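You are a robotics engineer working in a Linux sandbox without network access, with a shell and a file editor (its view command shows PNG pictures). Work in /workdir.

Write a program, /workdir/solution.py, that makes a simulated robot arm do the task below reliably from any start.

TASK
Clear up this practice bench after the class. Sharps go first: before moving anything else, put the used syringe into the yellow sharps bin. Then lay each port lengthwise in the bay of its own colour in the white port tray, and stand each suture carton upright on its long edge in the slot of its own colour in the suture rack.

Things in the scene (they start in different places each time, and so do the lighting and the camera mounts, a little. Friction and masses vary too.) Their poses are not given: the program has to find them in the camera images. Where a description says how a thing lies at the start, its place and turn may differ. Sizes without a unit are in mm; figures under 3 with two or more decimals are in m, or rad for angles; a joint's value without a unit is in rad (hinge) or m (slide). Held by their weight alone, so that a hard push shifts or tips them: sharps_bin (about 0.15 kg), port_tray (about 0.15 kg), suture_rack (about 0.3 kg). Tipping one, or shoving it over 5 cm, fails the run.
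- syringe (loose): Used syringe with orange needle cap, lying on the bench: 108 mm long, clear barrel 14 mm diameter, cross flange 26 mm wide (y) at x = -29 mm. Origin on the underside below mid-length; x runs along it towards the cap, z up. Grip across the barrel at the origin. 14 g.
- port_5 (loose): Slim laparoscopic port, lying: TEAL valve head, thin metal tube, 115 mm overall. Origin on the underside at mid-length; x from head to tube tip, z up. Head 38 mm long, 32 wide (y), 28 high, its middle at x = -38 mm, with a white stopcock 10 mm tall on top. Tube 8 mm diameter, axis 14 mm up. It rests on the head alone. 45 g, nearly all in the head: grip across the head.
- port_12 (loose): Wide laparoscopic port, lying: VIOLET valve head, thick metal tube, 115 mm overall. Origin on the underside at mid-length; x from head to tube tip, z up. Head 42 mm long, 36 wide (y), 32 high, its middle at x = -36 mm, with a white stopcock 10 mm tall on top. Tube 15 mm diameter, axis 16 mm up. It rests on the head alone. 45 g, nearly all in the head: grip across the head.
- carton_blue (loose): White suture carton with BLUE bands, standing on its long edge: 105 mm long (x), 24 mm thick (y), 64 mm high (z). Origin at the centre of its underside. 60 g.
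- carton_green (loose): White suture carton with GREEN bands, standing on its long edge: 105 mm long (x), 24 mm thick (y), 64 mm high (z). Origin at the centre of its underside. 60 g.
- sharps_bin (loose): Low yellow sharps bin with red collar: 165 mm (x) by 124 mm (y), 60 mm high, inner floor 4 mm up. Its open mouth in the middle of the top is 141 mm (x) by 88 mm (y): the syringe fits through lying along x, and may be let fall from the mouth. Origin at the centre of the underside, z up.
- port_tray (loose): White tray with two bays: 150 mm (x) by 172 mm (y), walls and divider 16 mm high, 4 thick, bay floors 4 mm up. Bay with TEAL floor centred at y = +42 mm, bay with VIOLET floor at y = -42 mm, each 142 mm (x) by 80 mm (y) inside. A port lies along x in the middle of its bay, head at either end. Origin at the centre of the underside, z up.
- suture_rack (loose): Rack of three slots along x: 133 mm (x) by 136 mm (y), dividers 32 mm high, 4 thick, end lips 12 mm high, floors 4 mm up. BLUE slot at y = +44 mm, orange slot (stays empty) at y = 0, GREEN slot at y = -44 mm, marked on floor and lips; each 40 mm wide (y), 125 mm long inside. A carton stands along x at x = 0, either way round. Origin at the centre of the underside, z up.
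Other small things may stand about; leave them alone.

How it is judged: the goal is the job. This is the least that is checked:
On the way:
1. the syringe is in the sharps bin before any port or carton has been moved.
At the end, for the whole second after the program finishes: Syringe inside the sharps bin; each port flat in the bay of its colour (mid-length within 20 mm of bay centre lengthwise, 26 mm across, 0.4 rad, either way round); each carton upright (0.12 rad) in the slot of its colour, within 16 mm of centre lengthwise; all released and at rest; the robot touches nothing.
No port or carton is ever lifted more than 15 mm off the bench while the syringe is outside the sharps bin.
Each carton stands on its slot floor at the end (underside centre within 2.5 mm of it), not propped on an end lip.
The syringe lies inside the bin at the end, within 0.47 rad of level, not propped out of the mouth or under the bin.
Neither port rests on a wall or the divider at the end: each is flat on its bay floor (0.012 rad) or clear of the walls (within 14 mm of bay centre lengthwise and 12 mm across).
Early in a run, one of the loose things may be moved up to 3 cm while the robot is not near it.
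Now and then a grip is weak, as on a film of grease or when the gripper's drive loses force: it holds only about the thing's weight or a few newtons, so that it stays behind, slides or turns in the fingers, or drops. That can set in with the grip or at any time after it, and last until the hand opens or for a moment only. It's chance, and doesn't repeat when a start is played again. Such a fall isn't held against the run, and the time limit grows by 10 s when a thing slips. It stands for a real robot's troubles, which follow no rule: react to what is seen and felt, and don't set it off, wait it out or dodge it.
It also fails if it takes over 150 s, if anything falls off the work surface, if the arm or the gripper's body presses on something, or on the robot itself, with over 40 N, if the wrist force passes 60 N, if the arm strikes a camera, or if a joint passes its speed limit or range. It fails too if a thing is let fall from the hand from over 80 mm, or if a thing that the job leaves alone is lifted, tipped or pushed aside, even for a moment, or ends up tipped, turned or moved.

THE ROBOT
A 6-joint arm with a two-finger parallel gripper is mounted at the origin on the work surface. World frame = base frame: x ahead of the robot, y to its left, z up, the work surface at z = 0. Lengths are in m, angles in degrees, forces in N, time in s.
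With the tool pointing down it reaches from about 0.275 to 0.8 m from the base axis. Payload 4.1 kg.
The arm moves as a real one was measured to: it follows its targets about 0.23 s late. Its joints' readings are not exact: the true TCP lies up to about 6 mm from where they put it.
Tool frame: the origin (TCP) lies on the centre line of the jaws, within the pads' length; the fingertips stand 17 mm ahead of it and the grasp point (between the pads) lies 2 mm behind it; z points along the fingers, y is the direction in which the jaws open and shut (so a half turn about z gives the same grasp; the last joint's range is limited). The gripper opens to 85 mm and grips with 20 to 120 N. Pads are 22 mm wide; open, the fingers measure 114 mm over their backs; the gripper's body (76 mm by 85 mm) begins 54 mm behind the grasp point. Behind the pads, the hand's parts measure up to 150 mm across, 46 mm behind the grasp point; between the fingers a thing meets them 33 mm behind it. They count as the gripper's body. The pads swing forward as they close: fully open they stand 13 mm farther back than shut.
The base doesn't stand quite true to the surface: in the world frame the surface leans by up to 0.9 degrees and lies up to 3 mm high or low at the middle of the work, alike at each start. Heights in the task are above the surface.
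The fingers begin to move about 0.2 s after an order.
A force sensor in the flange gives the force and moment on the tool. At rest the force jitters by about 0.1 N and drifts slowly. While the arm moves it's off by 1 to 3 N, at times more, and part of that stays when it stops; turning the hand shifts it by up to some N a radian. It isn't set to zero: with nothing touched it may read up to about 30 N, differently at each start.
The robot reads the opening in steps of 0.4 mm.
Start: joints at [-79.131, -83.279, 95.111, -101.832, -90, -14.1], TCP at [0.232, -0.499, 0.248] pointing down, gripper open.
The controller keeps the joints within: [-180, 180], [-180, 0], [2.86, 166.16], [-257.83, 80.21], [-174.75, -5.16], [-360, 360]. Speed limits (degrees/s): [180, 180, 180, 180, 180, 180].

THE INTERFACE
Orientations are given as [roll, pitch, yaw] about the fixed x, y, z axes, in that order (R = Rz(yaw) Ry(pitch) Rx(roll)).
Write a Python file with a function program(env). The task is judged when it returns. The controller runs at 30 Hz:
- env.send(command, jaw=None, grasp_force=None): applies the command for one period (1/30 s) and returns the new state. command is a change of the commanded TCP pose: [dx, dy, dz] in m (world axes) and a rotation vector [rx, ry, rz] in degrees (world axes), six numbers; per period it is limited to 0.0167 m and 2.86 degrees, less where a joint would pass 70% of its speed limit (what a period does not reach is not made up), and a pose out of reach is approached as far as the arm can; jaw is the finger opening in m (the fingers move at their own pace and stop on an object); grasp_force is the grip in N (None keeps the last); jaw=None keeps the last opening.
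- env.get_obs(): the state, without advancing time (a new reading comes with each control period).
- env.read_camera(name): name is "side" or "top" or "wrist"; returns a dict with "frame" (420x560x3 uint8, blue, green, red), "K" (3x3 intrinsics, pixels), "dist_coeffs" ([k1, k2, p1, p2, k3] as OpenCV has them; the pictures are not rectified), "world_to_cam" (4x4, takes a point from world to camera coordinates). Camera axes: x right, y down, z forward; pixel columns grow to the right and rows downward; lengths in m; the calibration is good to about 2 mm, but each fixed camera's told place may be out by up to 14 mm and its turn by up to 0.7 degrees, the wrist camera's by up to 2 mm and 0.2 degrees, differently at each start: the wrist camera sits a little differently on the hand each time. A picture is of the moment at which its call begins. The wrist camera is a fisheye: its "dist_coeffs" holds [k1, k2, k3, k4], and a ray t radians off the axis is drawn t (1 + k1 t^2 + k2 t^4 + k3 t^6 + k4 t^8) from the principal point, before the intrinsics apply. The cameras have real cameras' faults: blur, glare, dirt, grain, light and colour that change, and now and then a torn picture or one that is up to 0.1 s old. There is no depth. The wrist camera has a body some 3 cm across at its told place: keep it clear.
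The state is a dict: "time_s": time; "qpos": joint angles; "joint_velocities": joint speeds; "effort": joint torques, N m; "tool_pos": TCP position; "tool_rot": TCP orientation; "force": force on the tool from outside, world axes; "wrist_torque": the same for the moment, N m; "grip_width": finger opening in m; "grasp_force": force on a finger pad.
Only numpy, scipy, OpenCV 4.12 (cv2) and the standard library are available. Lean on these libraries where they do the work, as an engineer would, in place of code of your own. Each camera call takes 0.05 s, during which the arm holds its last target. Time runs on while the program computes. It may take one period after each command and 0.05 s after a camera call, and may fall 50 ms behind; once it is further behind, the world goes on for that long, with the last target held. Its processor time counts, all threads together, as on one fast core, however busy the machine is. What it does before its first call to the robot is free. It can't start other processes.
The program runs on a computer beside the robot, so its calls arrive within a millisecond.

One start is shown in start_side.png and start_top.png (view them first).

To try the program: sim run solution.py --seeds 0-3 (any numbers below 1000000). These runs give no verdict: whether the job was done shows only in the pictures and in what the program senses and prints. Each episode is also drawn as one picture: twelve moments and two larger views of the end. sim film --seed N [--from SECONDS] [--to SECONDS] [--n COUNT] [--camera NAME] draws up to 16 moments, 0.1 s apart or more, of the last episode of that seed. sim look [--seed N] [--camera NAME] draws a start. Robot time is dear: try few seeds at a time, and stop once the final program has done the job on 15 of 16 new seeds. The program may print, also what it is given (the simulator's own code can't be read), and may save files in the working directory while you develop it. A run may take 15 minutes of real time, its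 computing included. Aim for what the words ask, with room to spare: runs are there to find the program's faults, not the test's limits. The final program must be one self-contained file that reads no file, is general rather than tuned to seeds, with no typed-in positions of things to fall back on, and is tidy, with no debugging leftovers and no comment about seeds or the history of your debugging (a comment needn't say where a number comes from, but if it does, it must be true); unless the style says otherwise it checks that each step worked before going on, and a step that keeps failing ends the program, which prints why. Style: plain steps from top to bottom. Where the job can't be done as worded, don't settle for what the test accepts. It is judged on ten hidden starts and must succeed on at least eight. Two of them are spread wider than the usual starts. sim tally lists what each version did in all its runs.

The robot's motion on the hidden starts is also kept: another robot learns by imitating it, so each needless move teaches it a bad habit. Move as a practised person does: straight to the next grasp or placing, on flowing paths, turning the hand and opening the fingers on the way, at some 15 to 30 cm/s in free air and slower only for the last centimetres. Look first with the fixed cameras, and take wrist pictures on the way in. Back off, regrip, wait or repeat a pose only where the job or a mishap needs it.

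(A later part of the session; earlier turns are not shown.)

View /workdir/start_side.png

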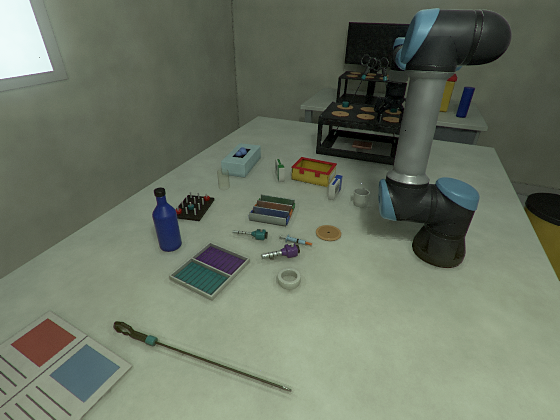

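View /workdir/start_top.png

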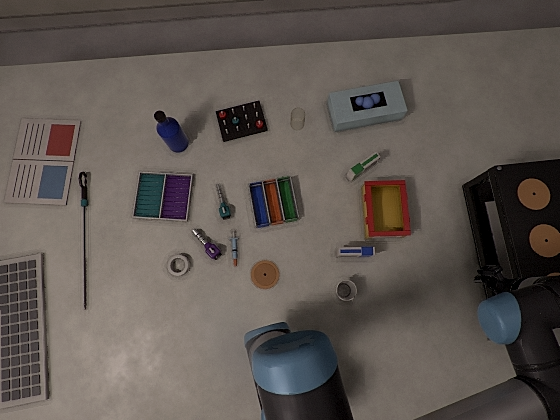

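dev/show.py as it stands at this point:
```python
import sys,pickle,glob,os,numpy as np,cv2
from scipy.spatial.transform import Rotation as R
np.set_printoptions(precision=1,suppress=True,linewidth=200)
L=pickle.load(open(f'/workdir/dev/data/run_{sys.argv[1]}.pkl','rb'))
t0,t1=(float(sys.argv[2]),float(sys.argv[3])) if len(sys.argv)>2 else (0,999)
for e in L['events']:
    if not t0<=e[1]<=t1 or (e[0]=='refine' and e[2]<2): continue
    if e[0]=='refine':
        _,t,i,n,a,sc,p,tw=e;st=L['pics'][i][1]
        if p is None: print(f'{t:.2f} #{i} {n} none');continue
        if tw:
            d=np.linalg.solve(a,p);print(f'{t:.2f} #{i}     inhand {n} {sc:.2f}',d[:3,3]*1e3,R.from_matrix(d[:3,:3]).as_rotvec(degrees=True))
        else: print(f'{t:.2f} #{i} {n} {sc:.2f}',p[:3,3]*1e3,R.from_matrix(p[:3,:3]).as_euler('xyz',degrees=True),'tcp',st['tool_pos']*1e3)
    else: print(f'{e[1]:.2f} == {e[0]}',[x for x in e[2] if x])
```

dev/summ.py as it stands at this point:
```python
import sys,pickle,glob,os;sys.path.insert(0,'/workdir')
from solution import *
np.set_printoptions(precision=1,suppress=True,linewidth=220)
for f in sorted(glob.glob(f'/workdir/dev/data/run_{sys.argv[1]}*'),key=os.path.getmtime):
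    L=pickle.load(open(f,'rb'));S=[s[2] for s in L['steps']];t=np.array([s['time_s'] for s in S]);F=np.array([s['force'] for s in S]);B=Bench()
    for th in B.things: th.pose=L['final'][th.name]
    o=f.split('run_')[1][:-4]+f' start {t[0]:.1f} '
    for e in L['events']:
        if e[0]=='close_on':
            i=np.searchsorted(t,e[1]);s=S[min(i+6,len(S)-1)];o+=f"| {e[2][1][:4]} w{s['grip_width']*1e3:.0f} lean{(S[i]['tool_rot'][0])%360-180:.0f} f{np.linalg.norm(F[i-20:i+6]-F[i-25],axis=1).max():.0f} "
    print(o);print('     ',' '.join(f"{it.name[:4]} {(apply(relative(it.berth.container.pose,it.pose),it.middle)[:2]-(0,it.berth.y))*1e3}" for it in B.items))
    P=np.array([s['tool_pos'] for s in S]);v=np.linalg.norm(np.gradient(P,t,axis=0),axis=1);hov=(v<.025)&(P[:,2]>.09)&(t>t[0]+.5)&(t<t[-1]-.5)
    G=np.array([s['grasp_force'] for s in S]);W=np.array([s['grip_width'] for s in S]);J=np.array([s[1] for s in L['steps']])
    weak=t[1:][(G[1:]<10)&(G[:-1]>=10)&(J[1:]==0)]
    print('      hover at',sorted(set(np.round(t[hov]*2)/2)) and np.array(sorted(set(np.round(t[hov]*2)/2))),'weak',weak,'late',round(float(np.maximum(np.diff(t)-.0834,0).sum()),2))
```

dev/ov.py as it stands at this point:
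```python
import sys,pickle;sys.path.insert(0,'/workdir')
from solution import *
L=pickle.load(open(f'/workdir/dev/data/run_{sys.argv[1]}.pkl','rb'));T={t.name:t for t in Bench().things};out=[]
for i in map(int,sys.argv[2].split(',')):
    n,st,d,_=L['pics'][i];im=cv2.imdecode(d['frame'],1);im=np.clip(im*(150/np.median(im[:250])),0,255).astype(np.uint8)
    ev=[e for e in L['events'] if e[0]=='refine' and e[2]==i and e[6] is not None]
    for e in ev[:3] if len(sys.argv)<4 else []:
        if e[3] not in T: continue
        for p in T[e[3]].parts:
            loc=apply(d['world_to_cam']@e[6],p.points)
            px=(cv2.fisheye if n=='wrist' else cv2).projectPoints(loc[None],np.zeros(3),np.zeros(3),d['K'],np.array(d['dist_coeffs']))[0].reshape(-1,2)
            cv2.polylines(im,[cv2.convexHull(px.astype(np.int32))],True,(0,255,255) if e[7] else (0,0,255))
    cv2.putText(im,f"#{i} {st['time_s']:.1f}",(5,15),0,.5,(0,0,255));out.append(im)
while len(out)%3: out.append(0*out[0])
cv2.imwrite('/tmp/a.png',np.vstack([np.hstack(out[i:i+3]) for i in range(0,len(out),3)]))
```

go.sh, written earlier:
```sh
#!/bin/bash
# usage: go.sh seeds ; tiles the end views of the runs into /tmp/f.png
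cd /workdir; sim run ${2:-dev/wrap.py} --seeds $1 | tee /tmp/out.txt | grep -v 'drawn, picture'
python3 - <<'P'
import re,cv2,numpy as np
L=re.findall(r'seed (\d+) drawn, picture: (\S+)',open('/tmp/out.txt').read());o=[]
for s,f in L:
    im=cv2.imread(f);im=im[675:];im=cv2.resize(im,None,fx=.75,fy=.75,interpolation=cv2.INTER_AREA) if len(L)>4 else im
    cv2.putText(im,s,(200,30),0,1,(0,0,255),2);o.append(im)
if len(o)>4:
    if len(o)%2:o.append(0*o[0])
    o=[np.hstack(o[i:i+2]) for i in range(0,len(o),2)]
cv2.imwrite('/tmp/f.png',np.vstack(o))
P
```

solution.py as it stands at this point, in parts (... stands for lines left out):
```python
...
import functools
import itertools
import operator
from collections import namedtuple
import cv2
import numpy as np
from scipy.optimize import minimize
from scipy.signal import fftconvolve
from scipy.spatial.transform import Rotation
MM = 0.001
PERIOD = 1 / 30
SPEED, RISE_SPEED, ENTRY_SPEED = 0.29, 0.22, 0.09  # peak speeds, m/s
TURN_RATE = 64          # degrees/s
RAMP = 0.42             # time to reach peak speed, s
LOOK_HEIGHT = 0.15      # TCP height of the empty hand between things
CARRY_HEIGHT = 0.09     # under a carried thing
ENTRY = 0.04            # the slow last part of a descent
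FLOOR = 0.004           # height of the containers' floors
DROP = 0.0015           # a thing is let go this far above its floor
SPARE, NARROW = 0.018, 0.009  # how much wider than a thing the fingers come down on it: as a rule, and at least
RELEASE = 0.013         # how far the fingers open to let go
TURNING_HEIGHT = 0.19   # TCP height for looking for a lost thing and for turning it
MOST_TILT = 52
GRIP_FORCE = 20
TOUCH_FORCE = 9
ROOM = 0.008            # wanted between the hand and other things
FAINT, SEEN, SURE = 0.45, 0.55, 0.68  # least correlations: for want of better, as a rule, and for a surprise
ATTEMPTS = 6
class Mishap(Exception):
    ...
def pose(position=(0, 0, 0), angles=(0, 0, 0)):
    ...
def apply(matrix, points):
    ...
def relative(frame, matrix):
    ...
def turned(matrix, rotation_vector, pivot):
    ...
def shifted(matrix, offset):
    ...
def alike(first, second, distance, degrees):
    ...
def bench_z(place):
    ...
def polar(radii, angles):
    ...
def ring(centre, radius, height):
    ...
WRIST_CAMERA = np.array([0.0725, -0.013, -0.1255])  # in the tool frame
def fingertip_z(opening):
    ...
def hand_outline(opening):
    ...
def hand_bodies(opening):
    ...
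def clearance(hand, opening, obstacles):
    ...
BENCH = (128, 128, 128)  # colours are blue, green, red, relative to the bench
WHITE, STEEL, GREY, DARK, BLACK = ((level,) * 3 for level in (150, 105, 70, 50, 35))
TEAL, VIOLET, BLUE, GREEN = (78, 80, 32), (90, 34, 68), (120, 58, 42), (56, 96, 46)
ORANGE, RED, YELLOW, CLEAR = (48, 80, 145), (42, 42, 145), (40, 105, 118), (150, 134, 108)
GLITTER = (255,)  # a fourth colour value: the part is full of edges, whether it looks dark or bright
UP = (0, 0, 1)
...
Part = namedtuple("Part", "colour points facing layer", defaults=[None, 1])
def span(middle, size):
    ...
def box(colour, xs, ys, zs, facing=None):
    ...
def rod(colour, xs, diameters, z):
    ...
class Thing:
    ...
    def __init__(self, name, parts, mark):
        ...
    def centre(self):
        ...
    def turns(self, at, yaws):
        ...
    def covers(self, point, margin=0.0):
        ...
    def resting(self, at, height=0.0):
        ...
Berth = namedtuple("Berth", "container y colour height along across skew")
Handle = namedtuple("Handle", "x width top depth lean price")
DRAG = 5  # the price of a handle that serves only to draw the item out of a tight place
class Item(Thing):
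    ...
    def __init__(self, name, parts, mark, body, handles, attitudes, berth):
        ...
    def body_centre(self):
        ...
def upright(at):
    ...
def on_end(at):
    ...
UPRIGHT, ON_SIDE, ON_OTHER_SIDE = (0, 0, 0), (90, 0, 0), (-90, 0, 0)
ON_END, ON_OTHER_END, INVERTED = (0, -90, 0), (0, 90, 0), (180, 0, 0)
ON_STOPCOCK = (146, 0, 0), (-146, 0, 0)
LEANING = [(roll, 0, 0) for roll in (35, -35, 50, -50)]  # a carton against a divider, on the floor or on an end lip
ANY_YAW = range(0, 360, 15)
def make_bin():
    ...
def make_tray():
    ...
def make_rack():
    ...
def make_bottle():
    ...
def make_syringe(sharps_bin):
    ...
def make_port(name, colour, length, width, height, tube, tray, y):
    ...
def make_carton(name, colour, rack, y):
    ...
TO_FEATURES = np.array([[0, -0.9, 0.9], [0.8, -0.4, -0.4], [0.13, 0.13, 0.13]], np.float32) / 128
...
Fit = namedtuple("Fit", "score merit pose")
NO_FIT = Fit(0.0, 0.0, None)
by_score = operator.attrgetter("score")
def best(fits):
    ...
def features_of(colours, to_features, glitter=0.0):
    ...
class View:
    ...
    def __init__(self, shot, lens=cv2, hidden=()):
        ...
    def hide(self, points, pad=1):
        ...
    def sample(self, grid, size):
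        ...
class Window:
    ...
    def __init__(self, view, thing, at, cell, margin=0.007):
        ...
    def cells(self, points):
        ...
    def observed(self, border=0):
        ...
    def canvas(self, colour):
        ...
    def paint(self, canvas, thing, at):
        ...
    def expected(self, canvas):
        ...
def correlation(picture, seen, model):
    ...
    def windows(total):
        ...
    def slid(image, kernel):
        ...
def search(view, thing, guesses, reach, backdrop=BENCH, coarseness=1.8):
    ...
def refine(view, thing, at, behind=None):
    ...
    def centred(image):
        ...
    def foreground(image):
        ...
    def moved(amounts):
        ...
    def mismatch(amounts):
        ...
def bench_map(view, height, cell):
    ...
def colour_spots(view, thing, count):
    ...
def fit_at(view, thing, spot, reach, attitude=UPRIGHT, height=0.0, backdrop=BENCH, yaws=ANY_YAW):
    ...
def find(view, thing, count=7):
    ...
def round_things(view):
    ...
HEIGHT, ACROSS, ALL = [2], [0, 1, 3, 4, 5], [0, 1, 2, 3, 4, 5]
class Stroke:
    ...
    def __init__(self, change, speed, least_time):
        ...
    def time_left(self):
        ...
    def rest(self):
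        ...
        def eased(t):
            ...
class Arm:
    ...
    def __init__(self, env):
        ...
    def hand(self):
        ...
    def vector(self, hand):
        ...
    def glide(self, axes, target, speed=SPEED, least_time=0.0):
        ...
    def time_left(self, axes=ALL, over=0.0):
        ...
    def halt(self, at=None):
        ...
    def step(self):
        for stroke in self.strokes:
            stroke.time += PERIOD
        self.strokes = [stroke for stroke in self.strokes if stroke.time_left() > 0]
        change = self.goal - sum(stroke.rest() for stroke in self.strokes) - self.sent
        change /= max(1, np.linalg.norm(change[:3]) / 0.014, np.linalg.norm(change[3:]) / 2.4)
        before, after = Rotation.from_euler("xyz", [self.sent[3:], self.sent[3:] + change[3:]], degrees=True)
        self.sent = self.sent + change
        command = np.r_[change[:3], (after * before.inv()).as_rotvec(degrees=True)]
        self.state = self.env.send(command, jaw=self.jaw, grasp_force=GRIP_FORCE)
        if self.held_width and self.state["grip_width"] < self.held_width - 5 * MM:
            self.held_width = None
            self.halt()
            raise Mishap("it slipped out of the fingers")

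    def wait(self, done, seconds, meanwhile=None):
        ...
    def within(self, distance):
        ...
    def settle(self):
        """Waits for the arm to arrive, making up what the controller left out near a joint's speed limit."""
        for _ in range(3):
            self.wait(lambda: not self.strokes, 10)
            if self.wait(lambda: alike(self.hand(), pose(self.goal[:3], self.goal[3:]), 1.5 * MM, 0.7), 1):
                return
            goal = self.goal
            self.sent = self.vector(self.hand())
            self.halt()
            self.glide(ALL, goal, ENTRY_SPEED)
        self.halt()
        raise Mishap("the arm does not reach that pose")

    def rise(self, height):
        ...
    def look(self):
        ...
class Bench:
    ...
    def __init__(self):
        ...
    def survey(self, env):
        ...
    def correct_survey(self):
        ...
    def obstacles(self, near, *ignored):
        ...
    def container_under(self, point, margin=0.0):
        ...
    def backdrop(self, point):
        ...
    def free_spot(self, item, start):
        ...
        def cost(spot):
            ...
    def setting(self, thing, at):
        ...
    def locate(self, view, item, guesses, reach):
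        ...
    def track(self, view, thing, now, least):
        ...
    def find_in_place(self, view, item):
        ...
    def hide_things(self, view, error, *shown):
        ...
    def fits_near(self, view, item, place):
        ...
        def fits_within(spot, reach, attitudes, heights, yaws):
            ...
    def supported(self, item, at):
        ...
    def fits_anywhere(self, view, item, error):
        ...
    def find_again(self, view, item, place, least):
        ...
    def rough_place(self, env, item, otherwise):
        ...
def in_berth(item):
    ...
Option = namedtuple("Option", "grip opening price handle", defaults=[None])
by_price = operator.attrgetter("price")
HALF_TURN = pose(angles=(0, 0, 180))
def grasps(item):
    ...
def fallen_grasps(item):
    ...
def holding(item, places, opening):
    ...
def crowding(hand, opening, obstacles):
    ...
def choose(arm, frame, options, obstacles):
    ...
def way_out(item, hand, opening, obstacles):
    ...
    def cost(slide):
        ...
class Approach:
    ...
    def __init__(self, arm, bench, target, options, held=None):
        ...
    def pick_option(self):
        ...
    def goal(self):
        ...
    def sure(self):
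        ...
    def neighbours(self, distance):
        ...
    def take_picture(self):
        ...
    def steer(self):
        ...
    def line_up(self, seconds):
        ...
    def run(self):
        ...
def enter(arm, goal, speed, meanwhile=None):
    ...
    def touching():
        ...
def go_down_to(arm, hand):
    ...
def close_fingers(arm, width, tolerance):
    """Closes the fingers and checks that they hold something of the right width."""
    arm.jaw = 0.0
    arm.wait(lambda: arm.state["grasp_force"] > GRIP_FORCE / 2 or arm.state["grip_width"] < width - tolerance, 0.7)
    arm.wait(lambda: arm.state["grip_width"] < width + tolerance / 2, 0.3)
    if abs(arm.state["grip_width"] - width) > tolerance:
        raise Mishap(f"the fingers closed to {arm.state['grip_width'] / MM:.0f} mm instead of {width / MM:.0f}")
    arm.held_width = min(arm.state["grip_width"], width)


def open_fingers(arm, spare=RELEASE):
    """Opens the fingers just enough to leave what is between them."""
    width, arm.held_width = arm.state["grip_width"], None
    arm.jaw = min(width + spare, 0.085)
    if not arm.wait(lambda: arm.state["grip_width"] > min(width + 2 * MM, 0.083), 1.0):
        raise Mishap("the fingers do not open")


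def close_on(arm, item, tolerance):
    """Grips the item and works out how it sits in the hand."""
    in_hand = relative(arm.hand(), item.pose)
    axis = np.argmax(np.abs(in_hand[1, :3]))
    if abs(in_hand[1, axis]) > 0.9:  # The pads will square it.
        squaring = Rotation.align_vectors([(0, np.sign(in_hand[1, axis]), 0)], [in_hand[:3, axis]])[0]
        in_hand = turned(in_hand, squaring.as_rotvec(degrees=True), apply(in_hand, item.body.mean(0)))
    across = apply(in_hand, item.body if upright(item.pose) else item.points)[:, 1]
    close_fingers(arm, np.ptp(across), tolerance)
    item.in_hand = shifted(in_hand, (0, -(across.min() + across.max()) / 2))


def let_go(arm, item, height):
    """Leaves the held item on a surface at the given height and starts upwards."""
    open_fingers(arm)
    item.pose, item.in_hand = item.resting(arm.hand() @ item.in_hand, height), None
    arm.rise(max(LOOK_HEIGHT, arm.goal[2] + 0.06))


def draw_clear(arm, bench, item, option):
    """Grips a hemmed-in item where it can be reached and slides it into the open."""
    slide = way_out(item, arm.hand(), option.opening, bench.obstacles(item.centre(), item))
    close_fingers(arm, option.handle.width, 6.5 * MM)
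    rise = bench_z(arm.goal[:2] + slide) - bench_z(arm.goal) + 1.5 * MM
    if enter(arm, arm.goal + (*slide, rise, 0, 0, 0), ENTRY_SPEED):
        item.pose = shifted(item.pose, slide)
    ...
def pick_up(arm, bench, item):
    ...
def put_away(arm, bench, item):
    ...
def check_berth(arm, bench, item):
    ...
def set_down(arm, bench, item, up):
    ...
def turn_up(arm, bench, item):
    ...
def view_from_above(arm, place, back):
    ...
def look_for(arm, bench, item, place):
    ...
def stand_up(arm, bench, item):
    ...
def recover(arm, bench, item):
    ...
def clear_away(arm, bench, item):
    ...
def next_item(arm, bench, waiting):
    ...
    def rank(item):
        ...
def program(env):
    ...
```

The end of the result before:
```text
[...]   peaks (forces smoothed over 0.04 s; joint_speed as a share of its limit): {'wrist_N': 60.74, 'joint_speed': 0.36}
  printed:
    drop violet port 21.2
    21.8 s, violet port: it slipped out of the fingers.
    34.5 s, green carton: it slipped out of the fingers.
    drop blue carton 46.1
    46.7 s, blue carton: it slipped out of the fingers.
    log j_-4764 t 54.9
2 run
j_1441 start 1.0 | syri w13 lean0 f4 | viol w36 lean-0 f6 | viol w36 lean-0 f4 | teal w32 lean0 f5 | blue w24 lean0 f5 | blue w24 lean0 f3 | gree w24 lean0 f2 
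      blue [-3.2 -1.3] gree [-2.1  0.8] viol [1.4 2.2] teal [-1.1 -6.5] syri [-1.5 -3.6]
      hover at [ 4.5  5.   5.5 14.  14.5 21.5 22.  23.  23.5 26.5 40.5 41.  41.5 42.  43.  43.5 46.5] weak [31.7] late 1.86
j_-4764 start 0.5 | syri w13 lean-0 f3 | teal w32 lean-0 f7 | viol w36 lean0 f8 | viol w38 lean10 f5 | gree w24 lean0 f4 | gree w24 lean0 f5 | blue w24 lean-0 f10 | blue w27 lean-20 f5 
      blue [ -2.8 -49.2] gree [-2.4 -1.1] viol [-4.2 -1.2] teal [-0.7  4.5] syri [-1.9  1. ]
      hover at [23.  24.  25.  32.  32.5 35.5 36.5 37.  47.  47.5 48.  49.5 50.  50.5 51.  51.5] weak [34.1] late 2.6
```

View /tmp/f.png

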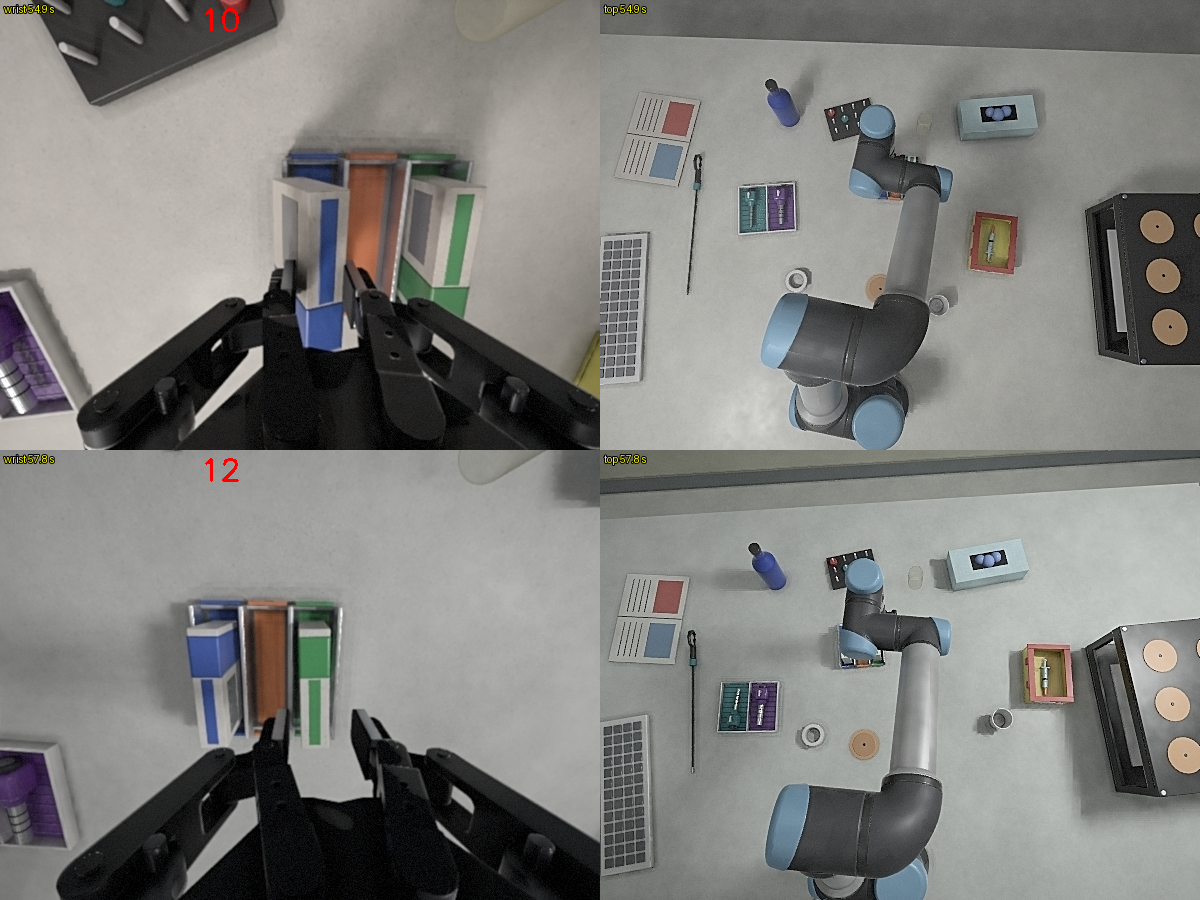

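```bash
cd /workdir && python3 - <<'E'
import pickle,numpy as np
from solution import *
np.set_printoptions(precision=1,suppress=True,linewidth=200)
for key in ('j_1441','j_-4764'):
    L=pickle.load(open(f'dev/data/run_{key}.pkl','rb'));S=[s[2] for s in L['steps']];F=np.array([s['force'] for s in S]);i=np.argmax(np.linalg.norm(F-np.median(F,0),axis=1))
    print(key)
    for s in S[i-8:i+6]: print(round(s['time_s'],2),s['tool_pos']*1e3,s['tool_rot'],s['force'],round(s['grip_width']*1e3,1),round(s['grasp_force'],1))
for s in S[-110:-8:4]: print(round(s['time_s'],2),s['tool_pos']*1e3,s['tool_rot'],s['force'],round(s['grip_width']*1e3,1),round(s['grasp_force'],1))
E
python3 dev/show.py j_-4764 46.5 56 | cut -c1-120|grep -v none; sim film --seed 10 --from 47 --to 54.8 --n 12 --camera wrist
```

```text
j_1441
19.57 [479.4 373.3  85.9] [180.   -0.  173.5] [ 4.9 10.  -1.6] 39.5 0.0
19.61 [479.3 373.5  83.3] [-180.    -0.   173.5] [ 5.4 11.  -1.8] 39.5 0.0
19.64 [479.2 373.7  80.8] [180.   -0.  173.5] [ 5.5  9.8 -1.3] 39.5 0.0
19.68 [479.2 373.8  78.2] [180.   -0.  173.5] [ 5.1 11.  -1.2] 39.5 0.0
19.71 [479.1 373.8  75.5] [180.   -0.  173.5] [ 4.9 10.  -1.4] 39.5 0.0
19.74 [479.  373.8  72.7] [180.   -0.  173.5] [ 4.2 11.   1.7] 39.5 2.0
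19.77 [479.1 374.   70.2] [180.    0.  173.5] [ 4.3 10.9  3.9] 35.9 2.5
19.81 [479.2 374.5  67.9] [179.9   0.  173.5] [-3.  16.7 30.6] 31.2 13.6
19.84 [479.8 375.   66.5] [179.7   0.2 173.5] [-11.6  10.2  57.8] 30.0 27.1
19.88 [480.2 375.5  65.2] [179.7   0.3 173.5] [ 2.1 15.7 12.1] 29.2 4.2
19.91 [479.5 374.6  62.4] [179.8   0.2 173.5] [ 5.4  8.8 -2.2] 23.7 12.8
19.94 [478.9 374.1  61.1] [179.9   0.  173.5] [ 4.  10.8 -1.4] 22.1 18.2
19.98 [478.8 374.   61.4] [180.   -0.  173.5] [ 5.3 10.2 -1.5] 21.7 17.9
20.01 [478.9 374.   62.3] [179.9   0.  173.5] [ 5.3 10.9 -2.5] 21.7 18.5
j_-4764
54.65 [654.3  21.3 114.5] [179.8   0.   -2.5] [2.7 6.5 6. ] 26.5 18.1
54.68 [654.3  21.5 112.5] [179.9   0.   -2.5] [3.5 6.8 6. ] 26.5 18.1
54.72 [654.3  21.8 110.2] [179.9   0.   -2.5] [3.1 7.3 6.2] 26.5 18.1
54.75 [654.3  22.  107.8] [179.9   0.   -2.5] [3.3 7.2 5.8] 26.5 18.1
54.78 [654.3  22.2 105.3] [179.9   0.   -2.5] [3.2 7.7 5.4] 26.5 18.1
54.82 [654.3  22.4 102.7] [180.    0.   -2.5] [ 2.4  8.3 11.4] 26.9 20.0
54.85 [654.8  22.  101.1] [179.9  -0.1  -2.5] [-4.5  2.  45.2] 26.9 31.1
54.88 [655.7  21.8 100.2] [179.9  -0.3  -2.5] [-7.4  1.3 62. ] 26.9 37.6
54.92 [656.4  21.6  99.6] [179.8  -0.5  -2.5] [-9.2  0.2 74.8] 26.9 42.9
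50.53 [648.8  -7.9 189.7] [161.3   0.1  -2.4] [3.1 7.3 7.9] 33.2 0.0
50.72 [649.7  -9.1 189.9] [160.3   0.   -2.7] [3.2 6.7 7.1] 33.2 0.0
50.9 [649.8  -9.3 190. ] [160.1  -0.   -2.4] [3.  6.3 7. ] 33.2 0.0
51.08 [650.   -9.3 190. ] [160.   -0.   -2.2] [2.9 6.4 6.8] 33.2 0.0
51.27 [650.2  -9.3 189. ] [160.   -0.   -2.3] [2.8 6.4 7.4] 33.2 0.0
51.45 [650.3  -9.4 180.9] [160.   -0.   -2.5] [3.8 6.8 7.9] 33.2 0.0
51.63 [650.4  -9.5 162.2] [160.   -0.   -2.2] [2.9 6.7 8.2] 33.2 0.0
51.82 [650.3  -9.6 139. ] [160.    0.   -2.1] [2.7 7.1 8.4] 33.2 0.0
52.0 [650.1 -10.5 119.8] [160.    0.   -2.3] [3.6 6.3 6.7] 33.2 0.0
52.13 [650.  -12.6 108.8] [160.    0.   -2.3] [3.5 6.6 7.6] 33.2 0.0
52.27 [649.8 -15.8  98. ] [160.    0.   -2.4] [3.7 6.1 7.6] 33.2 0.0
52.4 [649.6 -19.1  88.2] [160.    0.   -2.4] [3.5 6.3 7.3] 33.2 0.0
52.53 [649.4 -21.4  81.7] [160.    0.   -2.5] [3.  6.  6.2] 33.2 0.0
52.67 [649.4 -22.4  78.8] [160.    0.   -2.5] [3.5 7.2 7.5] 33.2 0.0
52.8 [649.4 -22.8  77.7] [160.    0.   -2.5] [3.1 7.  7.5] 33.2 0.0
52.93 [649.5 -22.9  77.7] [160.   -0.   -2.5] [ 2.1  8.2 11.7] 26.9 18.9
53.07 [649.4 -22.9  77.9] [160.   -0.   -2.5] [3.3 7.2 7.4] 26.9 18.3
53.2 [649.2 -22.9  82. ] [160.    0.   -2.6] [2.6 7.1 5.4] 26.9 18.2
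53.38 [649.5 -23.  102.4] [160.    0.   -2.6] [2.3 6.6 5.4] 26.9 18.2
53.57 [649.7 -22.6 126.2] [160.2   0.   -2.5] [3.1 6.1 7.1] 26.9 18.2
53.75 [649.9 -18.8 142.5] [161.9   0.   -2.5] [3.  7.8 6.4] 26.9 18.2
53.93 [650.5  -8.7 148.3] [166.5   0.   -2.4] [3.  6.2 6. ] 26.5 18.2
54.12 [651.9   4.9 145.1] [172.6   0.   -2.5] [4.3 6.7 6.1] 26.5 18.2
54.3 [653.4  15.3 133.9] [177.3   0.   -2.6] [3.2 7.6 6.1] 26.5 18.1
54.48 [654.   19.9 122.9] [179.3   0.   -2.5] [2.4 6.7 5.4] 26.5 18.1
54.62 [654.2  21.  116.4] [179.8   0.   -2.5] [3.  6.7 6.4] 26.5 18.1
47.11 == look_for ['blue carton', 'inplace False']
48.23 #99 blue carton 0.66 [565.  -44.9  65.5] [-156.4  -90.     0. ] tcp [634.7  16.2 189.1]
48.23 #99 blue carton 0.12 [718.8  53.2  20.1] [ 90.    0.  -91.6] tcp [634.7  16.2 189.1]
48.23 #99 blue carton 0.11 [720.   52.2  24.1] [ 90.    0.  -93.2] tcp [634.7  16.2 189.1]
48.23 #99 blue carton 0.82 [649.5 -26.3  12.1] [  0.    0.  178.2] tcp [634.7  16.2 189.1]
48.23 #99 blue carton 0.12 [ 644.1 -163.3    8.4] [   0.     0.  -130.5] tcp [634.7  16.2 189.1]
48.23 #99 blue carton 0.68 [579.9 -85.   23.7] [-90.    0.    1.8] tcp [634.7  16.2 189.1]
48.23 #99 blue carton 0.74 [587.4 -16.4  51.6] [90.   0.   2.7] tcp [634.7  16.2 189.1]
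48.23 #99 blue carton 0.74 [655.6 -21.3  39.7] [   0.     0.  -179.5] tcp [634.7  16.2 189.1]
48.23 #99 blue carton 0.72 [578.  -19.7  23.6] [90.   0.  -2.1] tcp [634.7  16.2 189.1]
48.23 #99 blue carton 0.74 [599.6 -86.   19.7] [-90.    0.   24.3] tcp [634.7  16.2 189.1]
48.23 #99 blue carton 0.73 [577.1 -20.6  19.6] [90.  0. -2.] tcp [634.7  16.2 189.1]
48.23 #99 blue carton 0.82 [649.5 -26.1  11.7] [  0.    0.  177.4] tcp [634.7  16.2 189.1]
48.23 #99 blue carton 0.63 [643.2 -64.9  18.6] [-35.    0.  -10.7] tcp [634.7  16.2 189.1]
48.23 #99 blue carton 0.65 [638.9 -26.5  20.9] [-50.    0.  176.7] tcp [634.7  16.2 189.1]
48.23 #99 blue carton 0.76 [639.  -76.3  20.8] [ 50.   -0.  173.2] tcp [634.7  16.2 189.1]
48.23 #99 blue carton 0.81 [644.6 -62.6  18.5] [ 35.    0.  175.4] tcp [634.7  16.2 189.1]
48.23 == look_for ['blue carton']
48.23 #100 blue carton 0.79 [649.4 -26.1  12.1] [  0.    0.  177.4] tcp [633.3  16.  190. ]
49.52 #100 suture rack 0.47 [652.8 -21.    9. ] [ 0.   0.  -2.5] tcp [633.3  16.  190. ]
49.62 #101 blue carton 0.79 [649.5 -26.1  12.1] [  0.    0.  177.6] tcp [633.3  16.  190. ]
49.70 #101 suture rack 0.47 [652.9 -21.1   9. ] [ 0.   0.  -2.6] tcp [633.3  16.  190. ]
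49.80 #102 blue carton 0.78 [649.4 -26.4  12.1] [  0.    0.  177.9] tcp [633.8  15.  190. ]
49.88 #102 suture rack 0.47 [652.4 -21.3   9. ] [ 0.  0. -3.] tcp [633.8  15.  190. ]
49.98 #103 blue carton 0.77 [649.1 -25.9  12.1] [  0.    0.  177.4] tcp [636.4  10.8 189.8]
50.07 #103 suture rack 0.47 [653.1 -21.6   9. ] [ 0.   0.  -2.9] tcp [636.4  10.8 189.8]
50.17 #104 blue carton 0.76 [649.3 -26.6  12.1] [  0.    0.  177.3] tcp [641.2   3.3 189.4]
50.25 #104 suture rack 0.48 [652.6 -22.2   9. ] [ 0.   0.  -2.6] tcp [641.2   3.3 189.4]
50.35 #105 blue carton 0.75 [649.  -26.   12.1] [  0.    0.  177.1] tcp [646.   -3.8 189.4]
50.43 #105 suture rack 0.50 [652.1 -22.8   9. ] [ 0.  0. -3.] tcp [646.   -3.8 189.4]
50.53 #106 blue carton 0.74 [649.3 -26.3  12.1] [  0.   0. 178.] tcp [648.8  -7.9 189.7]
50.62 #106 suture rack 0.52 [652.3 -22.7   9. ] [ 0.   0.  -2.9] tcp [648.8  -7.9 189.7]
50.72 #107 blue carton 0.73 [649.6 -26.   12.1] [  0.    0.  177.8] tcp [649.7  -9.1 189.9]
50.80 #107 suture rack 0.52 [651.8 -22.6   9. ] [ 0.   0.  -2.8] tcp [649.7  -9.1 189.9]
50.90 #108 blue carton 0.73 [649.5 -26.2  12.1] [  0.    0.  177.4] tcp [649.8  -9.3 190. ]
50.98 #108 suture rack 0.52 [651.9 -22.7   9. ] [ 0.  0. -3.] tcp [649.8  -9.3 190. ]
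51.08 #109 blue carton 0.72 [649.4 -26.2  12.1] [  0.    0.  177.3] tcp [650.   -9.3 190. ]
51.27 #110 blue carton 0.72 [649.6 -26.3  12.1] [  0.    0.  178.3] tcp [650.2  -9.3 189. ]
51.45 #111 blue carton 0.72 [649.4 -26.1  12.1] [  0.    0.  177.7] tcp [650.3  -9.4 180.9]
51.63 #112 blue carton 0.74 [649.  -25.7  12.1] [  0.    0.  177.6] tcp [650.4  -9.5 162.2]
51.82 #113 blue carton 0.77 [649.2 -26.1  12.1] [  0.    0.  177.4] tcp [650.3  -9.6 139. ]
52.60 == enter []
52.87 == close_on ['blue carton']
53.30 #114 suture rack 0.80 [650.9 -22.6   9. ] [ 0.   0.  -1.6] tcp [649.3 -22.9  91.1]
53.48 #115 suture rack 0.84 [651.4 -22.5   9. ] [ 0.   0.  -2.3] tcp [649.6 -22.9 115.5]
53.67 #116 suture rack 0.86 [652.5 -22.2   9. ] [ 0.   0.  -2.9] tcp [649.7 -21.5 136.4]
53.85 #117 suture rack 0.76 [652.3 -22.5   9. ] [ 0.   0.  -3.1] tcp [650.1 -14.4 146.9]
54.03 #118 suture rack 0.80 [652.5 -22.4   9. ] [ 0.   0.  -2.4] tcp [651.2  -1.6 148.1]
54.22 #119 suture rack 0.49 [664.1 -23.3   9. ] [ 0.   0.  -2.4] tcp [652.7  11.2 139.8]
54.40 #120 suture rack 0.76 [652.3 -21.    9. ] [ 0.   0.  -2.5] tcp [653.8  18.4 127.6]
54.85 == enter []
picture: /workdir/pics/part_7_10.png
<sys>:0: UserWarning: Gimbal lock detected. Setting third angle to zero since it is not possible to uniquely determine all angles.
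```

```bash
cd /workdir && cat > /tmp/e.py <<'E'
exec(open('dev/ed.py').read())
between("def close_on(","def let_go(",'''def close_on(arm, item, tolerance):
    """Grips the item and works out how it sits in the hand.

    The pads centre it and tend to square it; if friction leaves it slanted, they stay a little wider.
    """
    lying = relative(arm.hand(), item.pose)
    axis = np.argmax(np.abs(lying[1, :3]))
    squaring = np.zeros(3)
    if abs(lying[1, axis]) > 0.9:
        squaring = Rotation.align_vectors([(0, np.sign(lying[1, axis]), 0)], [lying[:3, axis]])[0].as_rotvec(True)
    tip = fingertip_z(arm.state["grip_width"])
    depth = np.clip(tip - apply(lying, item.body)[:, 2].min(), 0.012, 0.03)
    pivot = np.array([0, 0, tip - depth / 2])
    across = apply(turned(lying, squaring, pivot), item.body if upright(item.pose) else item.points)[:, 1]
    close_fingers(arm, np.ptp(across), tolerance)
    slant = np.degrees((arm.state["grip_width"] - np.ptp(across)) / (0.75 * depth))
    squaring *= np.clip(1 - slant / (np.linalg.norm(squaring) + 0.1), 0, 1)
    item.in_hand = shifted(turned(lying, squaring, pivot), (0, -(across.min() + across.max()) / 2))


''')
rep(".as_rotvec(True)",".as_rotvec(degrees=True)")
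rep('''        squaring = Rotation.align_vectors([(0, np.sign(lying[1, axis]), 0)], [lying[:3, axis]])[0].as_rotvec(degrees=True)
''','''        turn, _ = Rotation.align_vectors([(0, np.sign(lying[1, axis]), 0)], [lying[:3, axis]])
        squaring = turn.as_rotvec(degrees=True)
''')
rep('''arm.state["grip_width"] < width + tolerance / 2, 0.3)''','''arm.state["grip_width"] < width + MM, 0.3)''')
rep('''            self.halt()
            raise Mishap("it slipped''','''            self.halt()
            self.goal[2] = max(self.goal[2], self.state["tool_pos"][2])  # The lagging arm must not run on into it.
            raise Mishap("it slipped''')
save()
E
python3 /tmp/e.py; awk 'length>120{print FNR": "length}' solution.py; cat > /tmp/t.py <<'E'
import sys;sys.path.insert(0,'/workdir')
import solution as S
from solution import *
np.set_printoptions(precision=1,suppress=True)
B=Bench()
for it,lean,w in((B.cartons[0],0,.024),(B.cartons[0],20,.0269),(B.cartons[0],20,.024),(B.ports[0],10,.038),(B.ports[0],0,.0363),(B.syringe,10,.0133)):
    it.pose=np.eye(4);o=[o for o in grasps(it) if abs(np.degrees(np.arccos(-o.grip[2,2]))-lean)<.1][0]
    class A:
        state=dict(grip_width=o.opening)
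        def hand(s):return o.grip
    def cf(a,x,t):a.state=dict(grip_width=w)
    S.close_fingers=cf;close_on(A(),it,.01);H=np.linalg.inv(it.in_hand);print(it.name,lean,w,o.grip[:3,3]*1e3,H[:3,3]*1e3,Rotation.from_matrix(H[:3,:3]).as_euler('xyz',degrees=True))
E
python3 /tmp/t.py; echo '{"tag":"k","inject":"inj2.py","drops":{"violet port":15,"blue carton":0.95}}' > dev/cfg.json; dev/go.sh 10,9; python3 dev/summ.py k | cut -c1-300
```

View /tmp/f.png

```text
blue carton 0 0.024 [ 0.   0.  51.7] [ 0.   0.  51.7] [180.   0.   0.]
blue carton 20 0.0269 [ 0.   3.1 65.1] [ 0.   1.5 65.6] [167.   0.   0.]
blue carton 20 0.024 [ 0.   3.1 65.1] [ 0.  -0.  65.5] [180.   0.   0.]
violet port 10 0.038 [-36.5   1.   27.6] [-36.5   0.4  27.7] [172.5   0.    0. ]
violet port 0 0.0363 [-36.5   0.   27.7] [-36.5   0.   27.7] [180.   0.   0.]
syringe 10 0.0133 [ 0.   2.2 22.2] [ 0.   0.  22.3] [180.   0.   0.]
seed 10: ran (57.34 s, 2.58 s of it while the program computed)
  peaks (forces smoothed over 0.04 s; joint_speed as a share of its limit): {'wrist_N': 7.91, 'joint_speed': 0.36}
  printed:
    drop violet port 21.6
    22.3 s, violet port: it slipped out of the fingers.
    34.6 s, green carton: it slipped out of the fingers.
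    drop blue carton 46.3
    46.9 s, blue carton: it slipped out of the fingers.
    The bench is clear.
    log k_-4764 t 56.0
seed 9: ran (81.67 s, 24.7 s of it while the program computed)
  peaks (forces smoothed over 0.04 s; joint_speed as a share of its limit): {'wrist_N': 44.63, 'joint_speed': 0.46}
  printed:
    drop violet port 15.1
    15.8 s, violet port: it slipped out of the fingers.
    33.6 s, violet port: the wrist camera does not find the violet port.
    39.5 s, violet port: the hand met something on the way down.
    52.4 s, violet port: the hand met something on the way down.
    65.7 s, violet port: the hand met something on the way down.
    80.3 s, violet port: the hand met something on the way down.
    Stopped: the violet port could not be put away in 6 attempts.
    log k_128 t 80.3
2 run
k_-4764 start 0.6 | syri w13 lean-0 f3 | teal w32 lean-0 f6 | viol w36 lean0 f8 | viol w36 lean5 f11 | gree w24 lean0 f4 | gree w24 lean0 f4 | blue w24 lean-0 f8 | blue w26 lean-20 f7 
      blue [-3.7  5.4] gree [-3.2  1.4] viol [ 1.2 -1.3] teal [-1.4  7.7] syri [-3.8 -0.2]
      hover at [ 9.5 23.  24.  25.  25.5 28.5 29.  36.  36.5 37.  47.  47.5 48.  48.5 49.5 50.  50.5 51. ] weak [34.2 45.3] late 2.32
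k_128 start 0.5 | syri w13 lean0 f5 | viol w36 lean0 f10 
      blue [-240.5   78.3] gree [-138.6  149.9] viol [194.4  -0.7] teal [-183.  -579.5] syri [9.4 0.8]
      hover at [ 3.   3.5 10.5 11.  18.  19.  20.  22.  23.  24.  25.  27.  27.5 28.  29.5 30.  30.5 31.  31.5 32.  32.5 33.  33.5 34.  34.5 35.5 36.5 37.  37.5 39.  39.5 41.  41.5 42.5 44.5 45.5 46.  47.  48.  49.  49.5 50.  51.5
 52.  52.5 54.  54.5 55.  55.5 57.  57.5 59.  59.5 62.  62.5 63.5 65.  65.5 66.  67.  67.5 68.  68.5 70.5 71.  71.5 72.5 73.  74.5 75.  75.5 76.5 77.  79.  79.5 80. ] weak [] late 25.11
```

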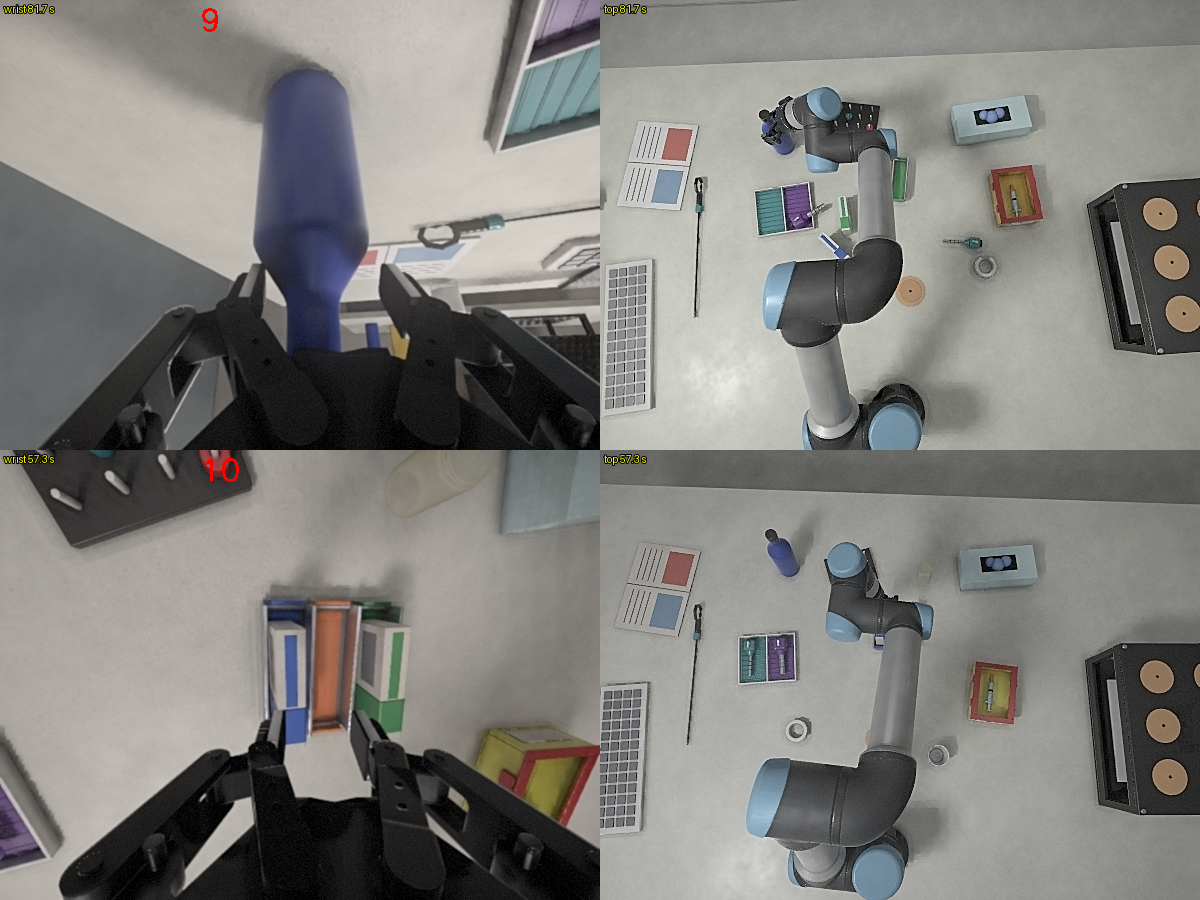

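```bash
cd /workdir && python3 dev/show.py k_128 15.5 34 2>/dev/null | cut -c1-120|grep -v none | awk '$5>0.4 || /==/' | head -80; python3 - <<'E'
import pickle
L=pickle.load(open('dev/data/run_k_128.pkl','rb'))
print([(i,p[0],round(p[1]['time_s'],1)) for i,p in enumerate(L['pics']) if 15<p[1]['time_s']<31],len(L['clutter'])/24)
E
```

```text
16.44 == look_for ['violet port', 'inplace False']
17.79 #35 violet port 0.45 [622.2 244.5  12.5] [0.  0.  3.2] tcp [617.3 282.8 189.8]
17.79 #35 violet port 0.43 [621.3 245.1  24.3] [0.  0.  2.8] tcp [617.3 282.8 189.8]
17.79 #35 violet port 0.45 [623.5 244.7  12.3] [0.  0.  3.6] tcp [617.3 282.8 189.8]
17.79 #35 violet port 0.41 [634.  257.4  69.3] [ 21. -90.   0.] tcp [617.3 282.8 189.8]
19.90 #38 violet port 0.45 [ 370.9 -532.6    8.8] [  0.    0.  167.1] tcp [684.6 280.9 190. ]
22.93 #39 violet port 0.45 [623.7 244.7  12.5] [0. 0. 3.] tcp [620.8 283.  190.2]
22.93 #39 violet port 0.45 [622.9 244.6  12.3] [0.  0.  2.6] tcp [620.8 283.  190.2]
22.93 #39 violet port 0.43 [620.9 245.7  24.3] [0.  0.  2.9] tcp [620.8 283.  190.2]
24.98 #42 violet port 0.43 [ 382.4 -526.2    8.8] [  0.    0.  155.9] tcp [684.6 280.9 190. ]
28.01 #43 violet port 0.45 [623.7 244.7  12.5] [0. 0. 3.] tcp [620.8 283.  190.2]
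28.01 #43 violet port 0.45 [624.3 244.6  12.3] [0.  0.  3.5] tcp [620.8 283.  190.2]
28.01 #43 violet port 0.42 [622.7 245.5  24.3] [0. 0. 2.] tcp [620.8 283.  190.2]
28.01 == look_for ['violet port']
28.01 #44 violet port 0.43 [627.1 245.3  12.5] [0.  0.  1.9] tcp [619.2 283.  190. ]
29.53 #44 port tray 0.87 [594.3 323.8   8.7] [0.  0.  7.2] tcp [619.2 283.  190. ]
29.57 #44 green carton 0.86 [559.9 133.1   6.6] [   0.     0.  -174.1] tcp [619.2 283.  190. ]
29.63 #45 violet port 0.43 [627.1 245.3  12.5] [0.  0.  1.9] tcp [619.2 282.9 190. ]
29.72 #45 port tray 0.87 [594.6 324.3   8.7] [0.  0.  7.1] tcp [619.2 282.9 190. ]
29.75 #45 green carton 0.87 [559.9 133.4   6.6] [   0.     0.  -173.9] tcp [619.2 282.9 190. ]
[(32, 'wrist', 15.2), (33, 'wrist', 15.4), (34, 'wrist', 16.4), (35, 'wrist', 17.8), (36, 'wrist', 19.9), (37, 'top', 20.9), (38, 'side', 21.3), (39, 'wrist', 22.9), (40, 'wrist', 25.0), (41, 'top', 26.0), (42, 'side', 26.4), (43, 'wrist', 28.0), (44, 'wrist', 29.4), (45, 'wrist', 29.6), (46, 'wrist', 29.8), (47, 'wrist', 30.0), (48, 'wrist', 30.2), (49, 'wrist', 30.4), (50, 'wrist', 30.6), (51, 'wrist', 30.7), (52, 'wrist', 30.9)] 13.0
```

```bash
cd /workdir && python3 dev/ov.py k_128 35,36,37 x
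```

View /tmp/a.png

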